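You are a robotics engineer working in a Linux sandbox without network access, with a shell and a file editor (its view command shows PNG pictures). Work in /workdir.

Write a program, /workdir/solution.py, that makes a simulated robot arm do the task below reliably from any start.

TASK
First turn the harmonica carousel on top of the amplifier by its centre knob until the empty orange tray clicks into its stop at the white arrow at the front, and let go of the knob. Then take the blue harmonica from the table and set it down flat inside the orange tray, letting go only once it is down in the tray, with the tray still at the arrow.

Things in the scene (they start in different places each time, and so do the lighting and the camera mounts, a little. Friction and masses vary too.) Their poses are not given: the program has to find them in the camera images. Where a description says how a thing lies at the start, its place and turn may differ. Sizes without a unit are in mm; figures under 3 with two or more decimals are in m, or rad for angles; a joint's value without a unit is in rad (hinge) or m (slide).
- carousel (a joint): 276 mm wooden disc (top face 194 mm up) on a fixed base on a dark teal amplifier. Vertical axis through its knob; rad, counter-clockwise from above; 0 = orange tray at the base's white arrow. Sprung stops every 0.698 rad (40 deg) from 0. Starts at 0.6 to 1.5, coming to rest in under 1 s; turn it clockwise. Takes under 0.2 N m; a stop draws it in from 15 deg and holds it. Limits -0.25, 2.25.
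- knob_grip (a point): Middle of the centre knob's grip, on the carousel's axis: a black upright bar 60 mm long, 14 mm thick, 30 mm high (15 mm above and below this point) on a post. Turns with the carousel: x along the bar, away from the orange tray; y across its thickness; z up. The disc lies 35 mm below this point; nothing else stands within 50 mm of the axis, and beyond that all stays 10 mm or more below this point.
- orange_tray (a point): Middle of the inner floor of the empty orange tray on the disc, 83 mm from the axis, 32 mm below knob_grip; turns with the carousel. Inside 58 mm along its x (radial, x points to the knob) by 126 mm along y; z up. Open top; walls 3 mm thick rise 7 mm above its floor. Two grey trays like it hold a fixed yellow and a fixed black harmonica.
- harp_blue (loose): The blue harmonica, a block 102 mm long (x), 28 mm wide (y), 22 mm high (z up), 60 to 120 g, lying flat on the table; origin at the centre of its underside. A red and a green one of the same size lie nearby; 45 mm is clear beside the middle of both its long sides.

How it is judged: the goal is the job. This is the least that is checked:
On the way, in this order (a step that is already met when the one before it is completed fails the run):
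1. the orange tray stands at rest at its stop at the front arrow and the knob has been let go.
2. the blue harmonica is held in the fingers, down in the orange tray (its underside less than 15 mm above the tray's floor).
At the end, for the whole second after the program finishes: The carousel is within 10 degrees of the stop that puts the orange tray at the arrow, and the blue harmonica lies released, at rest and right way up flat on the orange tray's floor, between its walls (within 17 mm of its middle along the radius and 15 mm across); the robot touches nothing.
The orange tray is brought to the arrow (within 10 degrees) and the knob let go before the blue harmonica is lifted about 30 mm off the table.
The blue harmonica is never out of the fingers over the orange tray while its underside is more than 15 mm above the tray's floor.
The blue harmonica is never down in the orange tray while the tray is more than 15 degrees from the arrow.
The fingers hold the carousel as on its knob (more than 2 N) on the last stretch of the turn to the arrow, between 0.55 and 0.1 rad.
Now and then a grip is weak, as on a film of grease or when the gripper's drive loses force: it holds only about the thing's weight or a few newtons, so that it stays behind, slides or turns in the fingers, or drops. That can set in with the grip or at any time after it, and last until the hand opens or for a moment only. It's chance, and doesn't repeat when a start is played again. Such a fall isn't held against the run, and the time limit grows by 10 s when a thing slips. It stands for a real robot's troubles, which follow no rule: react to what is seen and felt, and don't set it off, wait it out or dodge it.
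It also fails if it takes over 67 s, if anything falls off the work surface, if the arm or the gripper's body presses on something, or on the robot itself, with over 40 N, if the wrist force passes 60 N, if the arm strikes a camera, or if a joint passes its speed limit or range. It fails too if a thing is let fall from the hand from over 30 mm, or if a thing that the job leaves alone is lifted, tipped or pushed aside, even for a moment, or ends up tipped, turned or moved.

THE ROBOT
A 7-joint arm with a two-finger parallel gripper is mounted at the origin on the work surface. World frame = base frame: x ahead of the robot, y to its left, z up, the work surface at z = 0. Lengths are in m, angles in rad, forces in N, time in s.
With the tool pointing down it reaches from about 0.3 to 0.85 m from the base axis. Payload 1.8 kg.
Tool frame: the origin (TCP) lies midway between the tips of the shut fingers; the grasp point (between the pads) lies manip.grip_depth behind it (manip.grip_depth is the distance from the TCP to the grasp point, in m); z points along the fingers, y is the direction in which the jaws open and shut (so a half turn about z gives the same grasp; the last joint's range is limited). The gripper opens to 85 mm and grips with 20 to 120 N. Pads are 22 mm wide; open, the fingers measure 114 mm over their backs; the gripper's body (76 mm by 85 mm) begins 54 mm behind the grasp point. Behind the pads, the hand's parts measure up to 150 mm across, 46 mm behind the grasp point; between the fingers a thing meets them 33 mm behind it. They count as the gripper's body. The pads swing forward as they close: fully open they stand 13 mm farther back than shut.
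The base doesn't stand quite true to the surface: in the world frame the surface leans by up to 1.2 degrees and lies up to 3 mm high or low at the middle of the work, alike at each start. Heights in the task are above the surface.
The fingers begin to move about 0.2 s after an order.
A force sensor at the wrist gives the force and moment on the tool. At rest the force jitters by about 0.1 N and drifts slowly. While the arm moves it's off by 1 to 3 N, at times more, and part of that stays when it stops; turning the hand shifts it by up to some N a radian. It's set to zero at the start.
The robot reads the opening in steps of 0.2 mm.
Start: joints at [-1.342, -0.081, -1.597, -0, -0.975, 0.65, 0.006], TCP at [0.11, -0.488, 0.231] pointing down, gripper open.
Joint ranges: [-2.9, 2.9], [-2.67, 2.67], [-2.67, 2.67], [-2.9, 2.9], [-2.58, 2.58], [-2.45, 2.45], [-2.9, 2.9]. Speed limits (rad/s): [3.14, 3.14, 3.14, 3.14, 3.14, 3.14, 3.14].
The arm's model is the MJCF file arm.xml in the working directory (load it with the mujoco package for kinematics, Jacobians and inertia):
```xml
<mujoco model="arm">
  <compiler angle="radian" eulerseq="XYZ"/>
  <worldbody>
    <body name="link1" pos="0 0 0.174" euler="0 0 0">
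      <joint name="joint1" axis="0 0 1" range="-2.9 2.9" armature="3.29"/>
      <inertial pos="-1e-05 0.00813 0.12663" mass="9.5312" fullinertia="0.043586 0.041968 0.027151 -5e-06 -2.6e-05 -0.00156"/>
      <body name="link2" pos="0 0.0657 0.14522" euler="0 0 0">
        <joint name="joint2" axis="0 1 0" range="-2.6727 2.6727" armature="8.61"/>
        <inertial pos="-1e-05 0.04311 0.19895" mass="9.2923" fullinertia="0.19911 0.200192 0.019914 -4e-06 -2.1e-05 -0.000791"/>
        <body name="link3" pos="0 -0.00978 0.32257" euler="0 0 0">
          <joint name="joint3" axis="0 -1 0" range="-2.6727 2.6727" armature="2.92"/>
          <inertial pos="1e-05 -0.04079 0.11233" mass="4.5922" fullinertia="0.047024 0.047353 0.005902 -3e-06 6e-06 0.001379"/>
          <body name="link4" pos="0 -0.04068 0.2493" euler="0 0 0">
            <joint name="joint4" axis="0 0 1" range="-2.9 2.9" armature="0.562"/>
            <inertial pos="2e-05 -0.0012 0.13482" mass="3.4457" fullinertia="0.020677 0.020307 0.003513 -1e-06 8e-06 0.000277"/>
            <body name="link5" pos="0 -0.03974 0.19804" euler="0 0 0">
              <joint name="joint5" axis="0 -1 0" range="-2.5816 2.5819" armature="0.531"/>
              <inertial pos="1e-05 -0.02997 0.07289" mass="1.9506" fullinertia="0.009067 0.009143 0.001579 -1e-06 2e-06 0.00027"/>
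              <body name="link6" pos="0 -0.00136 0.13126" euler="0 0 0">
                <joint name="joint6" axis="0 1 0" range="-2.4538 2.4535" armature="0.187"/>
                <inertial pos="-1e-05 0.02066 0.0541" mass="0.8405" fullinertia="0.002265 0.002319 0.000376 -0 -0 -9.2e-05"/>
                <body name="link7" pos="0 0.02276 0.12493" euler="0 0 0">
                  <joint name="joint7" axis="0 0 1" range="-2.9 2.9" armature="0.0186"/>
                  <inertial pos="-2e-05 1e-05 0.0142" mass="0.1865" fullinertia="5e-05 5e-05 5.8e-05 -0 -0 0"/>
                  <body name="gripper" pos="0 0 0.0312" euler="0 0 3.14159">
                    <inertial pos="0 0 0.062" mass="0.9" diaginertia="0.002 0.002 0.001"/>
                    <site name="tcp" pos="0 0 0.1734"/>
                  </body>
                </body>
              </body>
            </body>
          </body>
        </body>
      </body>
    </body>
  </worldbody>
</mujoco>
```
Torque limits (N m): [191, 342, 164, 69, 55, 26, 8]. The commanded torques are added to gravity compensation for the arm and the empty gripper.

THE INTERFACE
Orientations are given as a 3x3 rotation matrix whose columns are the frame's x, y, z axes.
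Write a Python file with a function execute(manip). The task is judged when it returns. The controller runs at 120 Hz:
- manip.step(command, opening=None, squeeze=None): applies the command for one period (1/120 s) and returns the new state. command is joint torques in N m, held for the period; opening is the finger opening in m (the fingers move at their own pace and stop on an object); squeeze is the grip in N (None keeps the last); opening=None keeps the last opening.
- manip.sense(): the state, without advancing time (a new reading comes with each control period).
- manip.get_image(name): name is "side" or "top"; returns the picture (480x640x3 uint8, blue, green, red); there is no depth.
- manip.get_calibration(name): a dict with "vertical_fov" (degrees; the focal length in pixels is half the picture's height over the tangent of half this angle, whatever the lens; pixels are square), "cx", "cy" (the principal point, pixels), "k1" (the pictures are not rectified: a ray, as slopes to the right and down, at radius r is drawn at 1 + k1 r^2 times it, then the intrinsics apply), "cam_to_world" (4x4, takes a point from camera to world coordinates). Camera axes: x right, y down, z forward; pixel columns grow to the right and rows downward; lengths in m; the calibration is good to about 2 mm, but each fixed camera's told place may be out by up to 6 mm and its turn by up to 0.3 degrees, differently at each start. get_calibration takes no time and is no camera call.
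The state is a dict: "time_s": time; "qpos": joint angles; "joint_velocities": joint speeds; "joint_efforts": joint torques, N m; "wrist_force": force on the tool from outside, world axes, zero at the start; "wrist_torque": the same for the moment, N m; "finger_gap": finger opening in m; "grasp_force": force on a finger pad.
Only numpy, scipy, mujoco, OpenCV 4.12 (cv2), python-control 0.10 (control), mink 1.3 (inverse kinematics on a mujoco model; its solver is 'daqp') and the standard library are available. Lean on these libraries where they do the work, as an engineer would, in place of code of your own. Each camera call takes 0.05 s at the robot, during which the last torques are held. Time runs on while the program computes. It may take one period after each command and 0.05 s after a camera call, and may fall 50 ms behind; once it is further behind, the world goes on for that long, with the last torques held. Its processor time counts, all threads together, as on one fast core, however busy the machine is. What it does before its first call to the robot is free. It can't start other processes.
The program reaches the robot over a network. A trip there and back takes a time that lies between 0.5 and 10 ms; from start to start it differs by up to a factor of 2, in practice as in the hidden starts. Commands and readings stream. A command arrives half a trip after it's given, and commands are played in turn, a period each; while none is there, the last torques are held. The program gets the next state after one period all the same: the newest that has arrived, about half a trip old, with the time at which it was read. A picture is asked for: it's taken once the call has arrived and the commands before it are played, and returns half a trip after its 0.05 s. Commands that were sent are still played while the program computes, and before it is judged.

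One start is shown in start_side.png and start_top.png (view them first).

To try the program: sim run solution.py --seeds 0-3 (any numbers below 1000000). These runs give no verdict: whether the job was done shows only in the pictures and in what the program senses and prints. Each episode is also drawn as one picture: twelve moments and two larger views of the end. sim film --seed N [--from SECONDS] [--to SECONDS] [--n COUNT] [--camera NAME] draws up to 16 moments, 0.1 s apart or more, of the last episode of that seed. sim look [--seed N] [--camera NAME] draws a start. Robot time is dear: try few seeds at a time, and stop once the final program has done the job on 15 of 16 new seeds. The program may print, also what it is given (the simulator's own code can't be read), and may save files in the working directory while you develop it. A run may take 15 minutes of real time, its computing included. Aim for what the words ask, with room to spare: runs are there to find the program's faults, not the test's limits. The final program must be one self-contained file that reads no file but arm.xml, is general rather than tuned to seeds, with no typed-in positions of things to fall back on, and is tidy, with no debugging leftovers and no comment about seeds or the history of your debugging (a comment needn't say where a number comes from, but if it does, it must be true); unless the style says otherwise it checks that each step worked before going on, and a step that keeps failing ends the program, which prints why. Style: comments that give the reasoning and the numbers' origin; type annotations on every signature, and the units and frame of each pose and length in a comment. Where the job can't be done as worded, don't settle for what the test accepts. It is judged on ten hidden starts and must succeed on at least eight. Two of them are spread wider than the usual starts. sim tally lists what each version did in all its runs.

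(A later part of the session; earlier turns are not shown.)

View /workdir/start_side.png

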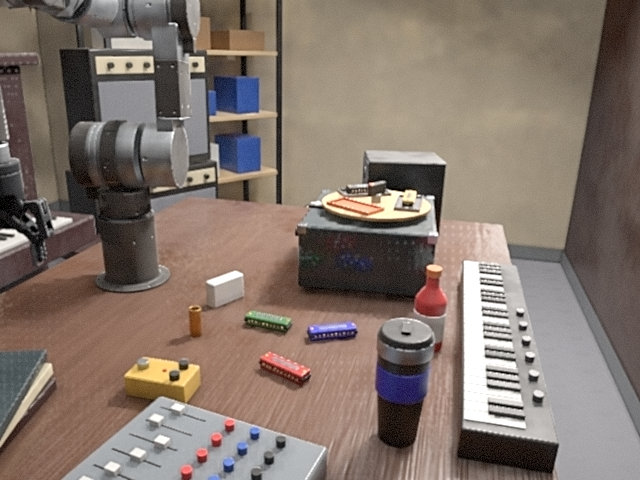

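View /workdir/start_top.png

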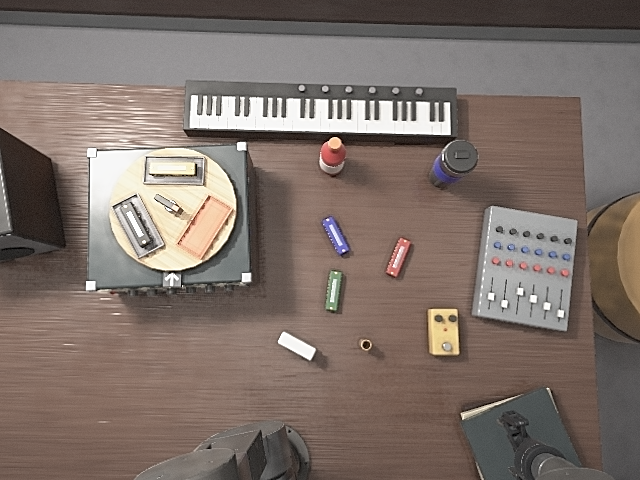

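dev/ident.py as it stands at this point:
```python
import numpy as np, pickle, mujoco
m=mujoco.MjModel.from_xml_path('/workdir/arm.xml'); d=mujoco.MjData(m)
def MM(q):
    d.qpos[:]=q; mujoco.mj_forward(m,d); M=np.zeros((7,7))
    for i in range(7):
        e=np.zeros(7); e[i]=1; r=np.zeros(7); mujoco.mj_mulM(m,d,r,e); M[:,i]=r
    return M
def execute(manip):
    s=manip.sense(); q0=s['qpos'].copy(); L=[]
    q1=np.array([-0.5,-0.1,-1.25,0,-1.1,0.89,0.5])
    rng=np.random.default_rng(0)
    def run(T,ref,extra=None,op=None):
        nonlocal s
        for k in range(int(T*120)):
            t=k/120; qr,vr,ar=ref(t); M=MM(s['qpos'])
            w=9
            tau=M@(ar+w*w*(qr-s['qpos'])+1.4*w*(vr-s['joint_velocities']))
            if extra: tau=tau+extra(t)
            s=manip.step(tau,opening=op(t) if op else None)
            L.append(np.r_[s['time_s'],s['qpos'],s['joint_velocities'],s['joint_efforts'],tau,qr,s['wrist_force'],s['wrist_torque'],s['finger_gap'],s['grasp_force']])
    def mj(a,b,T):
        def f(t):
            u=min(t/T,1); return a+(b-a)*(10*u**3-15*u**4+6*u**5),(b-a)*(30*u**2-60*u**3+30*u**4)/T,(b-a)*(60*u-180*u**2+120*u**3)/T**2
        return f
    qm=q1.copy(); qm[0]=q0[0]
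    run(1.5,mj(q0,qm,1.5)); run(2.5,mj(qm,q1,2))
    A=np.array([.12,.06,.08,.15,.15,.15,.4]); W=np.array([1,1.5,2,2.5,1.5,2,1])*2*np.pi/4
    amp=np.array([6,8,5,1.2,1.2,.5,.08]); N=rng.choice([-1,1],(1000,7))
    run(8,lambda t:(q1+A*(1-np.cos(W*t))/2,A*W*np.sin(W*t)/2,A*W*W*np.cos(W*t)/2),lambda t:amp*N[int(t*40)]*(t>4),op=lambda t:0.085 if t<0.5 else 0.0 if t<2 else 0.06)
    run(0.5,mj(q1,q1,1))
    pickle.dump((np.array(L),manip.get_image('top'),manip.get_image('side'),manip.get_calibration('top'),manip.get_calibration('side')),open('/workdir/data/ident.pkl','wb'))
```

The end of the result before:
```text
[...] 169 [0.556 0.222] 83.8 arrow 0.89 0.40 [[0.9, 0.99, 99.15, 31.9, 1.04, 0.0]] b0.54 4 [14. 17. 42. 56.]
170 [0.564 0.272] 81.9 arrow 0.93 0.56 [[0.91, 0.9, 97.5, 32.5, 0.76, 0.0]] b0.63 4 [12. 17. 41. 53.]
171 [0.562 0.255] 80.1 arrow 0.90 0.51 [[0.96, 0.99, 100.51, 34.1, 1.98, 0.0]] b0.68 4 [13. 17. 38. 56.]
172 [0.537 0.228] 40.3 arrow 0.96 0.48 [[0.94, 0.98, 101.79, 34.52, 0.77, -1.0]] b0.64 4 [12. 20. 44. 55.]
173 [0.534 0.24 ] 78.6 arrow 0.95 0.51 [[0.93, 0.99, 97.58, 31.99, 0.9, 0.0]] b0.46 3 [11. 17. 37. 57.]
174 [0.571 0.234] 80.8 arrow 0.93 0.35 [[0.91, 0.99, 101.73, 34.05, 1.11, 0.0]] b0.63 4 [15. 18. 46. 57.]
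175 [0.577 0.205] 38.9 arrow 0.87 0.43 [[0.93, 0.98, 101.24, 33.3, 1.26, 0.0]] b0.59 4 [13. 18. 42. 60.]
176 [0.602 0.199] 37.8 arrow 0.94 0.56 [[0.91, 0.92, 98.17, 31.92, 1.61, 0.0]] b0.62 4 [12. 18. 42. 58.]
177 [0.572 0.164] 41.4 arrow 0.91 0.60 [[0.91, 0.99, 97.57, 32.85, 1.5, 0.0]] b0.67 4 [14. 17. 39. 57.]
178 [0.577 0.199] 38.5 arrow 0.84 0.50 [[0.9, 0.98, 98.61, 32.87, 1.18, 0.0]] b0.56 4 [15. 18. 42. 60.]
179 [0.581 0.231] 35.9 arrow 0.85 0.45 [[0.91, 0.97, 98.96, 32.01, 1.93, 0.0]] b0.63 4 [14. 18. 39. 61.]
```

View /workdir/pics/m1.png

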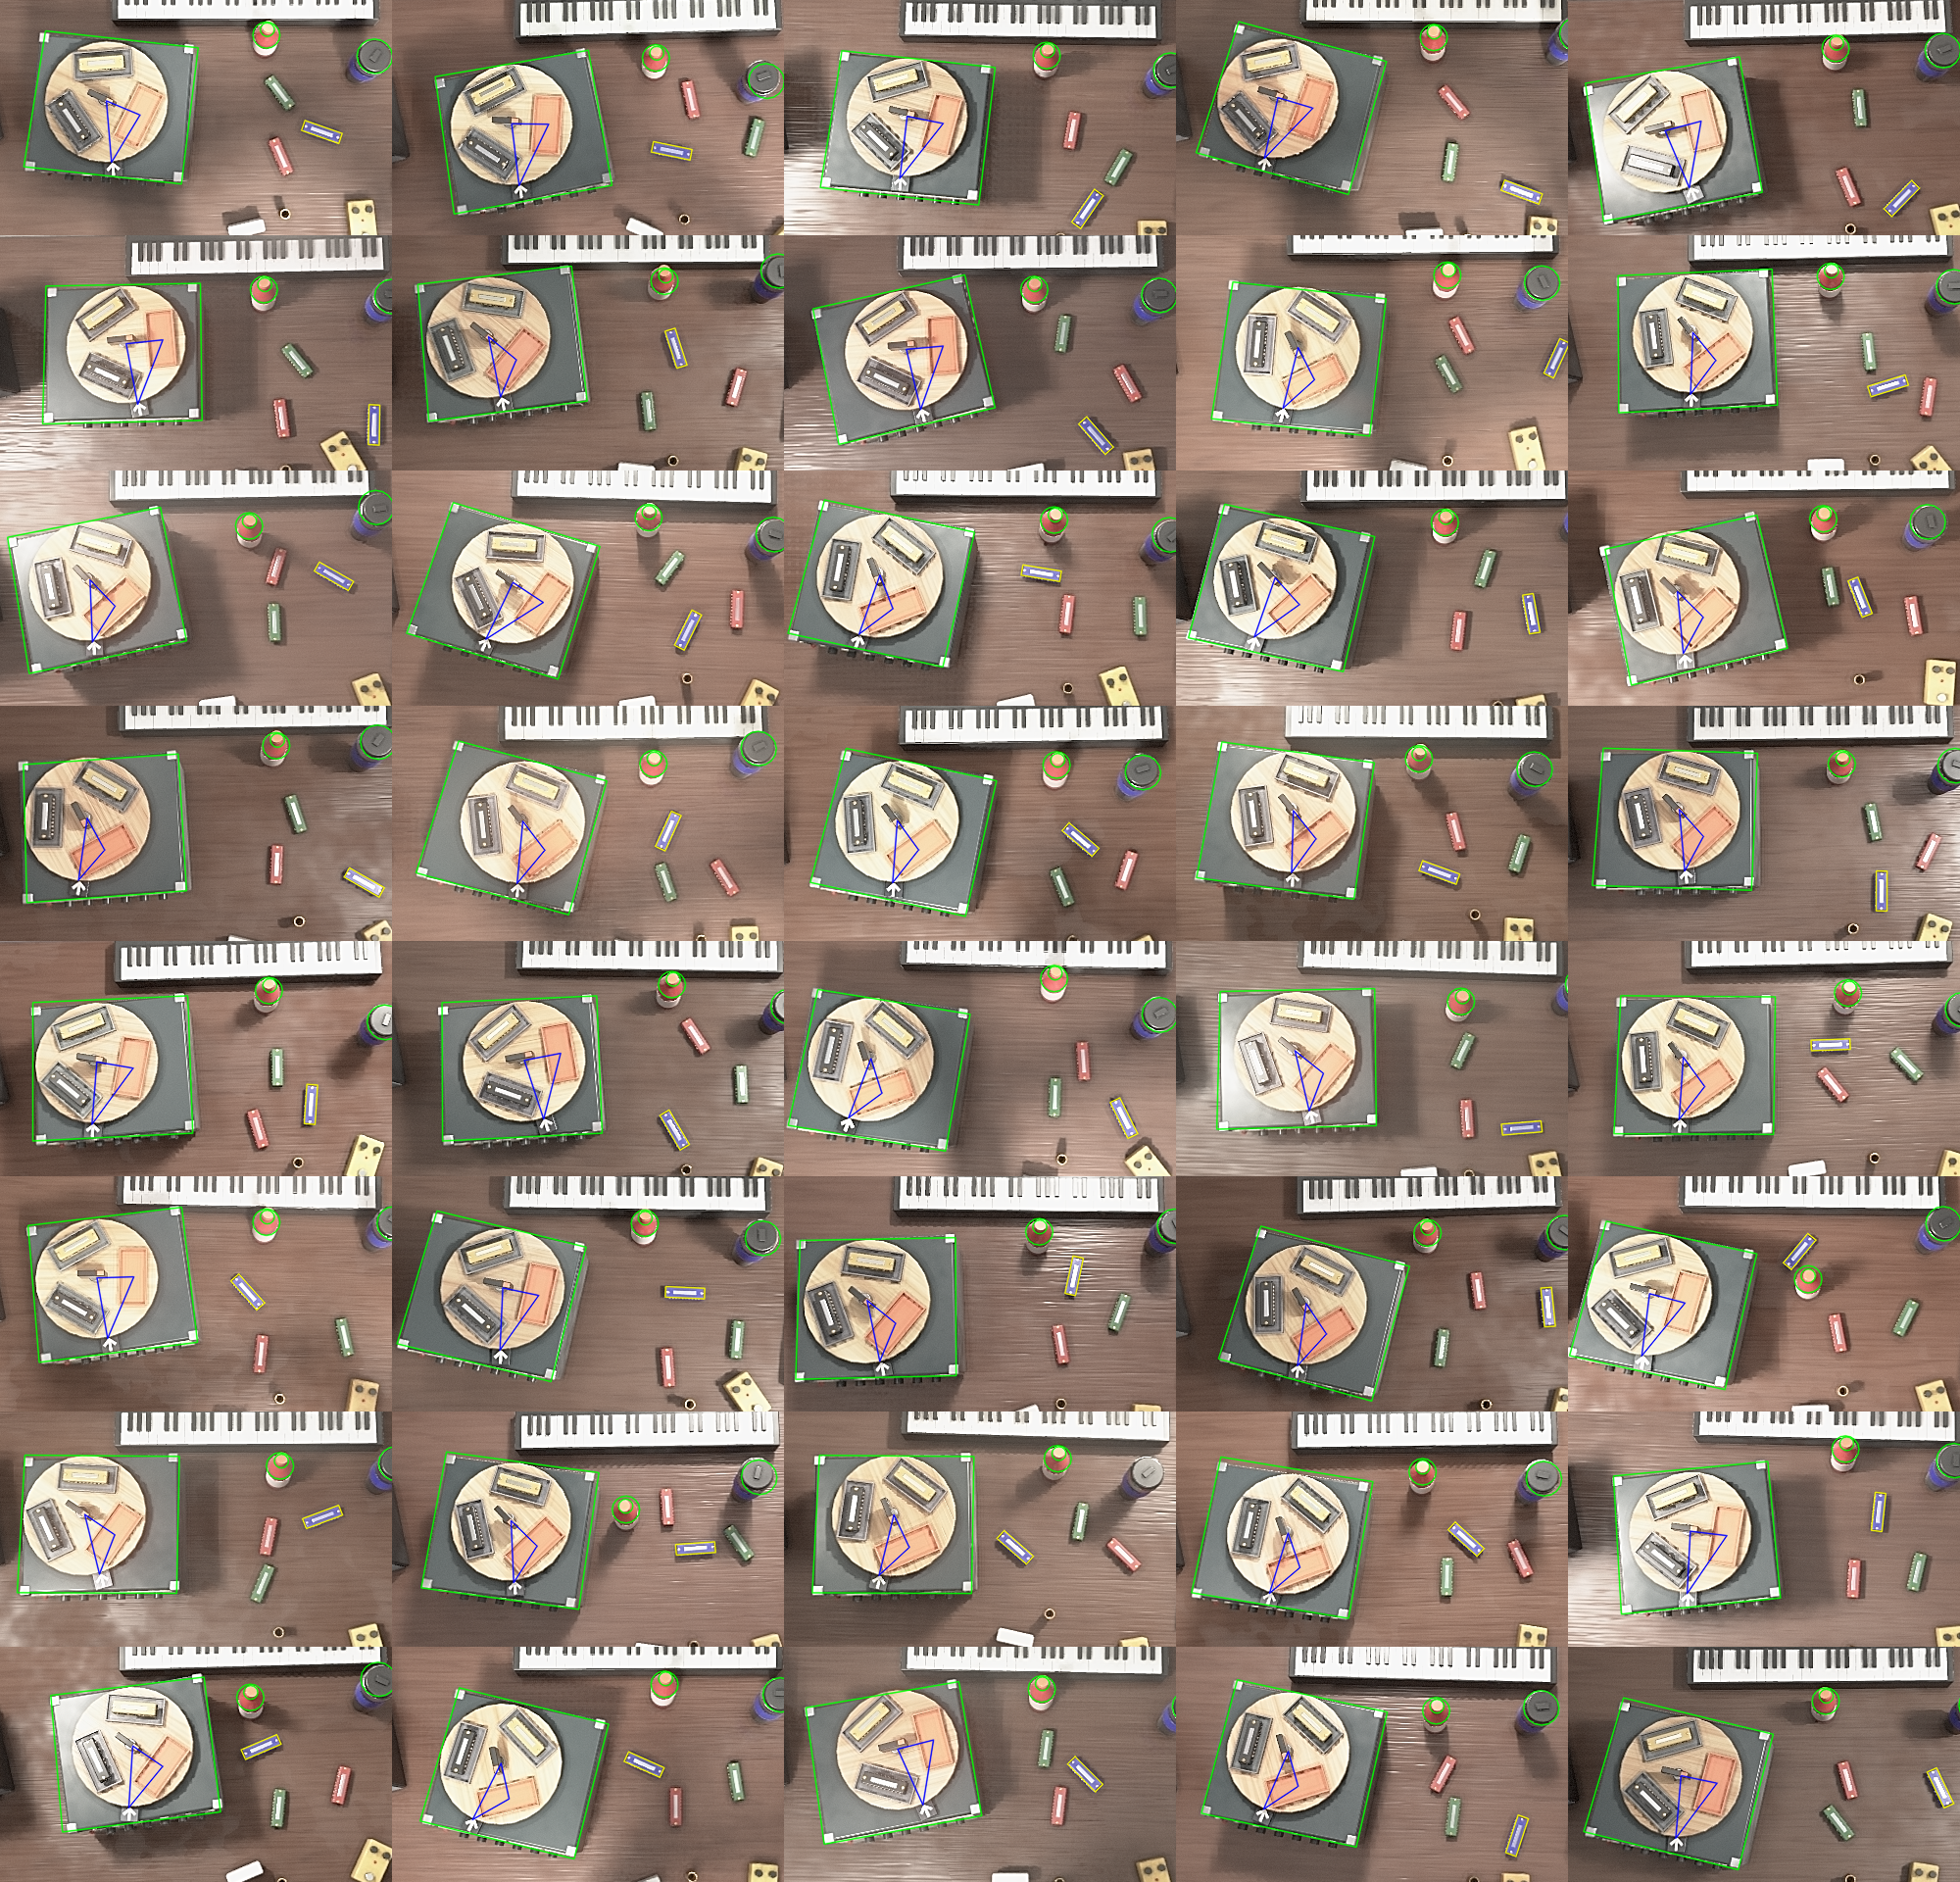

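```bash
cd /workdir/dev; cat > arm.py <<'E'
# --------------------------------------------------------------------------------------------- arm

PERIOD = 1 / 120
# Coulomb (N m) and viscous (N m s) joint friction, fitted to a recorded free motion of the arm.
FRICTION = np.array([7.9, 15.3, 9.6, 2.7, 2.5, 0.94, 0.36])
VISCOSITY = np.array([5.6, 9.4, 5.4, 1.7, 1.4, 0.43, 0.22])
# The joints are elastic, with angles read at the link and speeds at the motor. Such a loop is
# only stable if it's softer than the joint, so KP (N m/rad) is about half the stiffness seen in
# that recording. KD (N m s/rad) is about 35/s times the motor's inertia, which the delay allows.
KP = np.array([1600.0, 3000.0, 1450.0, 450.0, 420.0, 160.0, 18.0])
KD = np.array([130.0, 300.0, 110.0, 21.0, 20.0, 7.0, 0.65])
KI = 4.0 * KP  # N m/(rad s): removes what the friction estimate leaves within about 0.5 s
TORQUE_LIMIT = np.array([191, 342, 164, 69, 55, 26, 8])
BUMP_FORCE = 22.0  # well above the sensor's error in motion, well below the 40 N allowed
TOUCH_FORCE = 5.0

# A pose is (x, y, z, yaw, lean): the TCP's position, the yaw of the tool's x axis (the jaws open
# across it), and how far the hand leans over from upright towards that yaw.
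Pose = Array
Watch = Callable[[], str | None]  # called every period of a move; returns a reason to stop


def tool_axes(yaw: float, lean: float) -> Array:
    """The tool's axes in the world frame, as columns."""
    return Rotation.from_euler("ZYX", [yaw, lean, np.pi]).as_matrix()


def ease(fraction: float) -> float:
    """The minimum-jerk ramp from 0 to 1; its peak slope is 1.875."""
    u = min(max(fraction, 0.0), 1.0)
    return u**3 * (10 - 15 * u + 6 * u**2)


class Arm:
    """Position control of the hand, with guarded moves."""

    def __init__(self, manip: Any) -> None:
        self.manip = manip
        self.model = mujoco.MjModel.from_xml_path(str(Path(__file__).with_name("arm.xml")))
        self.model.opt.gravity[:] = 0  # the robot compensates for gravity itself
        self.data = mujoco.MjData(self.model)
        self.ik = mink.Configuration(self.model)
        self.tcp_task = mink.FrameTask("tcp", "site", position_cost=1.0, orientation_cost=0.5)
        # The seventh degree of freedom is spent on keeping the arm's bend like that at the start.
        self.posture_task = mink.PostureTask(self.model, np.array([0, 1, 1, 2, 1, 1, 0]) * 0.004,
                                             gain=0.03)
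        self.limits = [mink.ConfigurationLimit(self.model, min_distance_from_limits=0.08)]

        self.state = manip.sense()
        self.ik.update(self.state["qpos"])
        self.posture_task.set_target(self.state["qpos"])
        self.speed = np.zeros(7)  # of the joint reference
        self.acceleration = np.zeros(7)
        self.integral = np.zeros(7)  # N m
        self.forces = deque([self.state["wrist_force"]], maxlen=5)
        self.opening = 0.085
        self.squeeze = 20.0
        self.target = self.pose()

    def pose(self) -> Pose:
        """The measured pose."""
        q = self.state["qpos"]
        self.data.qpos[:] = q
        mujoco.mj_kinematics(self.model, self.data)
        tcp = self.data.site("tcp")
        yaw, lean, _ = Rotation.from_matrix(tcp.xmat.reshape(3, 3)).as_euler("ZYX")
        upright_yaw = q[0] - q[6]  # keeps the yaw continuous over the last joint's range
        return np.array([*tcp.xpos, upright_yaw + wrap(yaw - upright_yaw), lean])

    def force(self) -> Array:
        """The wrist force in world axes, smoothed over the last 0.04 s."""
        return np.mean(self.forces, axis=0)

    def track(self, target: Pose) -> None:
        """Follow a pose for one period."""
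        self.target = np.array(target)
        self.tcp_task.set_target(mink.SE3.from_rotation_and_translation(
            mink.SO3.from_matrix(tool_axes(*target[3:])), self.target[:3]))
        speed = mink.solve_ik(self.ik, [self.tcp_task, self.posture_task], PERIOD, "daqp",
                              damping=1e-6, limits=self.limits)
        speed /= max(1.0, abs(speed).max() / 2.5)  # the joints' limit is 3.14 rad/s
        # The reading is about a period old, so it's compared with the previous reference.
        error = self.ik.q - self.state["qpos"]
        self.ik.integrate_inplace(speed, PERIOD)
        self.acceleration += 0.4 * (np.clip((speed - self.speed) / PERIOD, -12, 12)
                                    - self.acceleration)
        self.speed = speed

        self.data.qpos[:], self.data.qvel[:] = self.ik.q, speed
        self.data.qacc[:] = self.acceleration
        mujoco.mj_inverse(self.model, self.data)
        self.integral = np.clip(self.integral + KI * error * PERIOD, -1.5 * FRICTION, 1.5 * FRICTION)
        self.command(self.data.qfrc_inverse + 0.85 * FRICTION * np.tanh(speed / 0.008)
                     + VISCOSITY * speed + KP * error + self.integral
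                     + KD * (speed - self.state["joint_velocities"]))

    def command(self, torque: Array) -> None:
        """Apply joint torques (N m) and the current finger order for one period."""
        self.state = self.manip.step(np.clip(torque, -TORQUE_LIMIT, TORQUE_LIMIT),
                                     opening=self.opening, squeeze=self.squeeze)
        self.forces.append(self.state["wrist_force"])

    def wait(self, seconds: float) -> None:
        """Hold the current pose."""
        for _ in range(round(seconds / PERIOD)):
            self.track(self.target)

    def rest(self) -> None:
        """Stop and leave the arm to its joint friction, as is safe while the program computes."""
        self.wait(0.2)
        self.integral[:] = 0
        self.command(np.zeros(7))

    def follow(self, path: Callable[[float], Pose], seconds: float,
               watch: Watch | None = None) -> None:
        """Run along path(0..1). On a bump or the watch's word, brake and raise StepFailed."""
        free_force = self.force()
        elapsed, rate, fault = 0.0, 1.0, None
        while elapsed < seconds and rate > 0:
            if fault:
                rate = max(0.0, rate - 8.0 * PERIOD / max(abs(self.speed).max(), 1e-3))  # 8 rad/s^2
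            elif np.linalg.norm(self.force() - free_force) > BUMP_FORCE:
                fault = "the hand bumped into something"
            elif watch:
                fault = watch()
            elapsed += rate * PERIOD
            self.track(path(min(elapsed / seconds, 1.0)))
        if fault:
            self.target = self.pose()
            raise StepFailed(fault)

    def move(self, goal: Pose, speed: float = 0.35, watch: Watch | None = None) -> None:
        """Move in a straight line, at up to the given speed (m/s)."""
        start = self.target
        way = goal - start
        length = np.linalg.norm(way[:3])
        # A minimum-jerk move's peak acceleration is 5.77 length / time^2; allow 1.5 m/s^2.
        seconds = max(0.25, 1.875 * length / speed, np.sqrt(5.77 * length / 1.5),
                      1.875 * abs(way[3:]).max() / 1.5)
        self.follow(lambda u: start + way * ease(u), seconds, watch)

    def move_to_height(self, z: float, speed: float = 0.35, watch: Watch | None = None) -> None:
        """Move straight up or down."""
        self.move(np.array([*self.target[:2], z, *self.target[3:]]), speed, watch)

    def swing(self, goal: Pose, watch: Watch | None = None) -> None:
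        """Make a long move, in an arc about the base so as to keep away from it."""
        start, end = (np.array([np.hypot(*p[:2]), np.arctan2(p[1], p[0]), *p[2:]])
                      for p in (self.target, goal))
        way = end - start

        def path(fraction: float) -> Pose:
            radius, azimuth, *rest = start + way * ease(fraction)
            return np.array([*radius * heading(azimuth), *rest])

        # Peak rates: 1.4 rad/s at the base, 1.9 rad/s at the last joint, 1 rad/s of lean.
        seconds = 1.875 * max(0.6, abs(way[1]) / 1.4, abs(way[3] - way[1]) / 1.9, abs(way[4]),
                              np.hypot(way[0], way[2]) / 0.4)
        self.follow(path, seconds, watch)

    def touch_down(self, lowest_z: float, watch: Watch | None = None) -> float:
        """Descend slowly until something is felt, and return the TCP's height there."""
        self.wait(0.15)
        free_force = self.force()[2]
        speed = 0.0
        while self.force()[2] - free_force < TOUCH_FORCE:
            if self.target[2] < lowest_z:
                raise StepFailed("there was nothing to touch where a surface should be")
            if watch and (fault := watch()):
                raise StepFailed(fault)
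            speed = min(speed + 0.15 * PERIOD, 0.02)
            self.track(self.target - [0, 0, speed * PERIOD, 0, 0])
        return float(self.pose()[2])

    def set_fingers(self, opening: float) -> None:
        """Order a finger gap and wait until the fingers have come to rest."""
        self.opening = opening
        self.wait(0.25)  # they start 0.2 s late
        for _ in range(20):
            gap = self.state["finger_gap"]
            self.wait(0.06)
            if abs(self.state["finger_gap"] - gap) < 0.0003:
                break


E
cat > fake.py <<'E'
import numpy as np,mujoco,time
exec(open('head.py').read()+open('arm.py').read().replace('Path(__file__).with_name("arm.xml")','"/workdir/arm.xml"'))
import re
class Fake:
    def __init__(s,fs,delay,ks=1,seed=0):
        rng=np.random.default_rng(seed)
        x=open('/workdir/arm.xml').read(); B=[float(a) for a in re.findall(r'armature="([\d.]+)"',x)]
        x=re.sub(r'armature="[\d.]+"','armature="0.0005"',x)
        K=np.array([3200,5900,2900,1150,950,420,120.])*ks; F=FRICTION*fs*rng.uniform(.85,1.15,7)
        mot=''.join(f'<body><joint name="m{i}" axis="0 0 1" frictionloss="{F[i]}" damping="{VISCOSITY[i]*fs}" solimpfriction="0.999 0.9999 0.001" solreffriction="0.002 1"/><inertial pos="0 0 0" mass="1" diaginertia="{B[i]} {B[i]} {B[i]}"/></body>' for i in range(7))
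        ten=''.join(f'<fixed stiffness="{K[i]}" damping="{K[i]*0.002 if i<6 else 0.1}"><joint joint="joint{i+1}" coef="1"/><joint joint="m{i}" coef="-1"/></fixed>' for i in range(7))
        x=x.replace('</worldbody>',mot+'</worldbody><tendon>'+ten+'</tendon><option timestep="0.000833333" gravity="0 0 0" integrator="implicitfast"/>')
        s.m=mujoco.MjModel.from_xml_string(x); s.d=mujoco.MjData(s.m); q=[-1.342,-0.081,-1.597,0,-0.975,0.65,0.006]; s.d.qpos[:]=q+q
        s.Q=deque([np.zeros(7)]*delay); s.rng=rng; s.u=np.zeros(7)
    def sense(s): return dict(time_s=s.d.time,qpos=s.d.qpos[:7].copy(),joint_velocities=s.d.qvel[7:]+s.rng.normal(0,4e-4,7),wrist_force=np.zeros(3),finger_gap=.08,grasp_force=0)
    def step(s,u,opening=None,squeeze=None):
        for k in range(10):
            s.Q.append(u); s.u=s.u+0.3*(s.Q.popleft()-s.u); s.d.qfrc_applied[7:]=s.u; mujoco.mj_step(s.m,s.d)
        return s.sense()
import matplotlib; matplotlib.use('Agg'); import matplotlib.pyplot as P
f,a=P.subplots(6,3,figsize=(20,16))
for r,(fs,dl,ks) in enumerate([(1,5,1),(0.6,14,1),(1.5,14,1),(1,22,1),(1,14,.7),(0.6,22,1.4)]):
    fk=Fake(fs,dl,ks,r); A=Arm(fk); L=[]; tr=A.track
    def track(t): tr(t); L.append(np.r_[fk.d.time,A.pose()-A.target,fk.d.qvel[:7],A.ik.q])
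    A.track=track
    A.move_to_height(.3); A.rest(); A.swing(np.array([.5,.17,.3,1.2,0])); A.move_to_height(.22); A.wait(.15); A.move_to_height(.2,.03); A.wait(1); A.move(A.target+[0,0,0,-1.4,0]); A.wait(1)
    A.move_to_height(.3); A.swing(np.array([.62,-.1,.3,-.7,.5])); A.move_to_height(.04); A.wait(1.5); A.move_to_height(.3);A.swing(np.array([.48,.22,.3,-1.7,.5])); A.wait(1)
    L=np.array(L); a[r,0].plot(L[:,0],L[:,1:4]*1e3); a[r,1].plot(L[:,0],np.degrees(L[:,4:6])); a[r,2].plot(L[:,0],L[:,6:13] if r else L[:,13:]); a[r,0].set_title(str((fs,dl,ks))); a[r,0].grid()
P.tight_layout(); P.savefig('../pics/p.png',dpi=90)
E
python fake.py
```

View /workdir/pics/p.png

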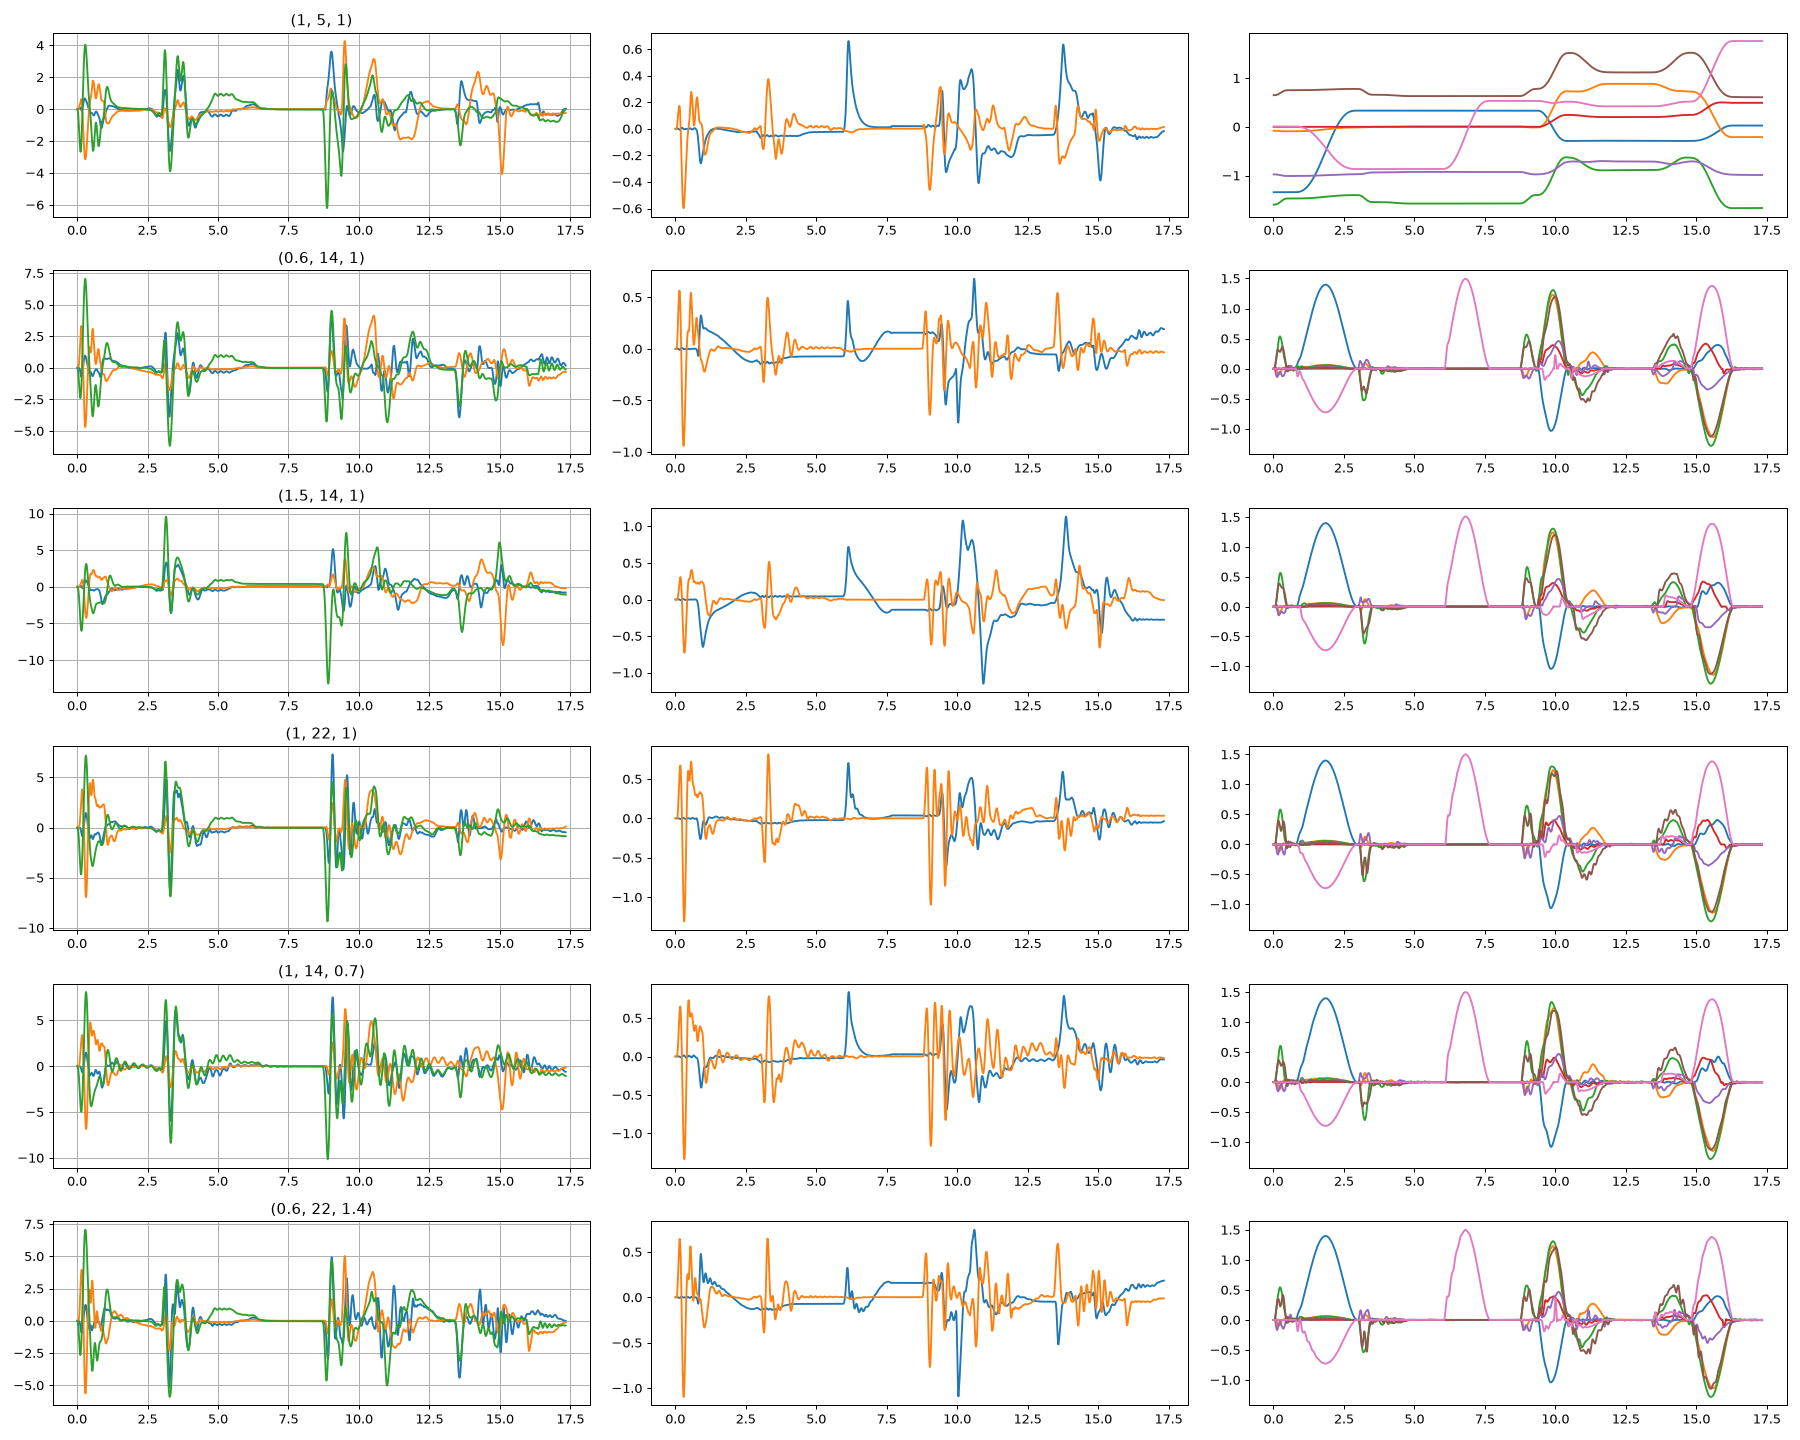

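```bash
cd /workdir/dev; python - <<'E'
s=open('arm.py').read()
s=s.replace('''np.array([0, 1, 1, 2, 1, 1, 0]) * 0.004,
                                             gain=0.03)''','''np.array([0, 1, 1, 2, 1, 1, 0]) * 0.003)''')
s=s.replace('''allow 1.5 m/s^2.
        seconds = max(0.25, 1.875 * length / speed, np.sqrt(5.77 * length / 1.5),''','''more than 0.7 m/s^2,
        # or a move shorter than two swings of the elastic arm (4 Hz), would set it ringing.
        seconds = max(0.5, 1.875 * length / speed, np.sqrt(5.77 * length / 0.7),''')
open('arm.py','w').write(s)
s=open('fake.py').read(); s=s[:s.index('import matplotlib')]; open('fake.py','w').write(s)
E
cat > tune.py <<'E'
exec(open('fake.py').read())
from multiprocessing import Pool
from scipy.signal import butter,filtfilt
KP0,KD0=KP.copy(),KD.copy()
def go(p):
  global KP,KD,KI
  KP=KP0*p[0]; KD=KD0*p[1]; KI=KP*p[2]; o=[]
  for r,(fs,dl,ks) in enumerate([(1,8,1),(0.6,14,1),(1.5,14,1),(1,22,.8)]):
    fk=Fake(fs,dl,ks,r); A=Arm(fk); L=[]; tr=A.track
    def track(t): tr(t); L.append(A.pose()-A.target)
    A.track=track
    A.move_to_height(.3); A.rest(); A.swing(np.array([.5,.17,.3,1.2,0])); A.move_to_height(.22); A.wait(.15); A.move_to_height(.2,.03); A.wait(1)
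    A.move_to_height(.3); A.swing(np.array([.62,-.1,.3,-.7,.5])); A.move_to_height(.04); A.wait(1); A.move_to_height(.3);A.swing(np.array([.48,.22,.3,-1.7,.5])); A.wait(1)
    L=np.array(L)[:,:3]*1e3; h=filtfilt(*butter(2,2.5/60,'high'),L,axis=0)
    o.append('%.2f %.1f %.2f |'%(np.sqrt((L**2).sum(1).mean()),abs(L).max(),np.sqrt((h**2).sum(1).mean())))
  return p,' '.join(o)
for r in Pool(4).map(go,[(a,b,c) for a in (.6,.8,1,1.3) for b in (.7,1,1.3) for c in (4,)]+[(1,1,2),(1,1,6)]): print(*r)
E
OMP_NUM_THREADS=1 python tune.py
```

```text
(0.6, 0.7, 4) 2.20 8.3 0.32 | 2.11 5.1 0.38 | 4.33 15.4 0.63 | 2.90 9.1 0.62 |
(0.6, 1, 4) 2.11 7.3 0.25 | 2.10 5.1 0.27 | 4.11 14.2 0.47 | 2.64 7.7 0.43 |
(0.6, 1.3, 4) 2.13 6.7 0.22 | 2.16 5.5 0.23 | 4.07 13.5 0.40 | 2.55 6.9 0.36 |
(0.8, 0.7, 4) 1.84 7.1 0.39 | 1.70 5.3 0.49 | 3.53 13.7 0.80 | 2.52 8.1 1.01 |
(0.8, 1, 4) 1.78 6.2 0.29 | 1.62 4.2 0.32 | 3.35 12.1 0.57 | 2.21 7.7 0.62 |
(0.8, 1.3, 4) 1.78 5.7 0.25 | 1.65 4.0 0.26 | 3.27 10.7 0.47 | 2.11 6.6 0.48 |
(1, 0.7, 4) 1.61 6.5 0.49 | 1.61 5.4 0.71 | 3.13 12.9 1.08 | 3.54 8.7 2.36 |
(1, 1, 4) 1.50 5.8 0.33 | 1.36 3.9 0.40 | 2.79 11.3 0.67 | 2.17 7.7 1.04 |
(1, 1.3, 4) 1.49 5.3 0.28 | 1.36 3.5 0.31 | 2.71 10.1 0.54 | 1.87 6.3 0.67 |
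(1.3, 0.7, 4) 1.55 5.4 0.80 | 2.08 5.4 1.41 | 3.34 10.5 2.06 | 113.30 256.8 73.18 |
(1.3, 1, 4) 1.27 5.2 0.46 | 1.25 3.6 0.63 | 2.45 10.0 1.04 | 32.96 107.4 29.90 |
(1.3, 1.3, 4) 1.22 4.7 0.35 | 1.12 3.1 0.43 | 2.23 9.2 0.73 | 3.22 7.9 2.42 |
(1, 1, 2) 1.56 4.5 0.27 | 1.56 3.7 0.34 | 3.30 10.0 0.59 | 2.08 5.8 0.77 |
(1, 1, 6) 1.38 5.7 0.40 | 1.29 3.2 0.50 | 2.54 11.2 0.79 | 2.45 7.8 1.37 |
```

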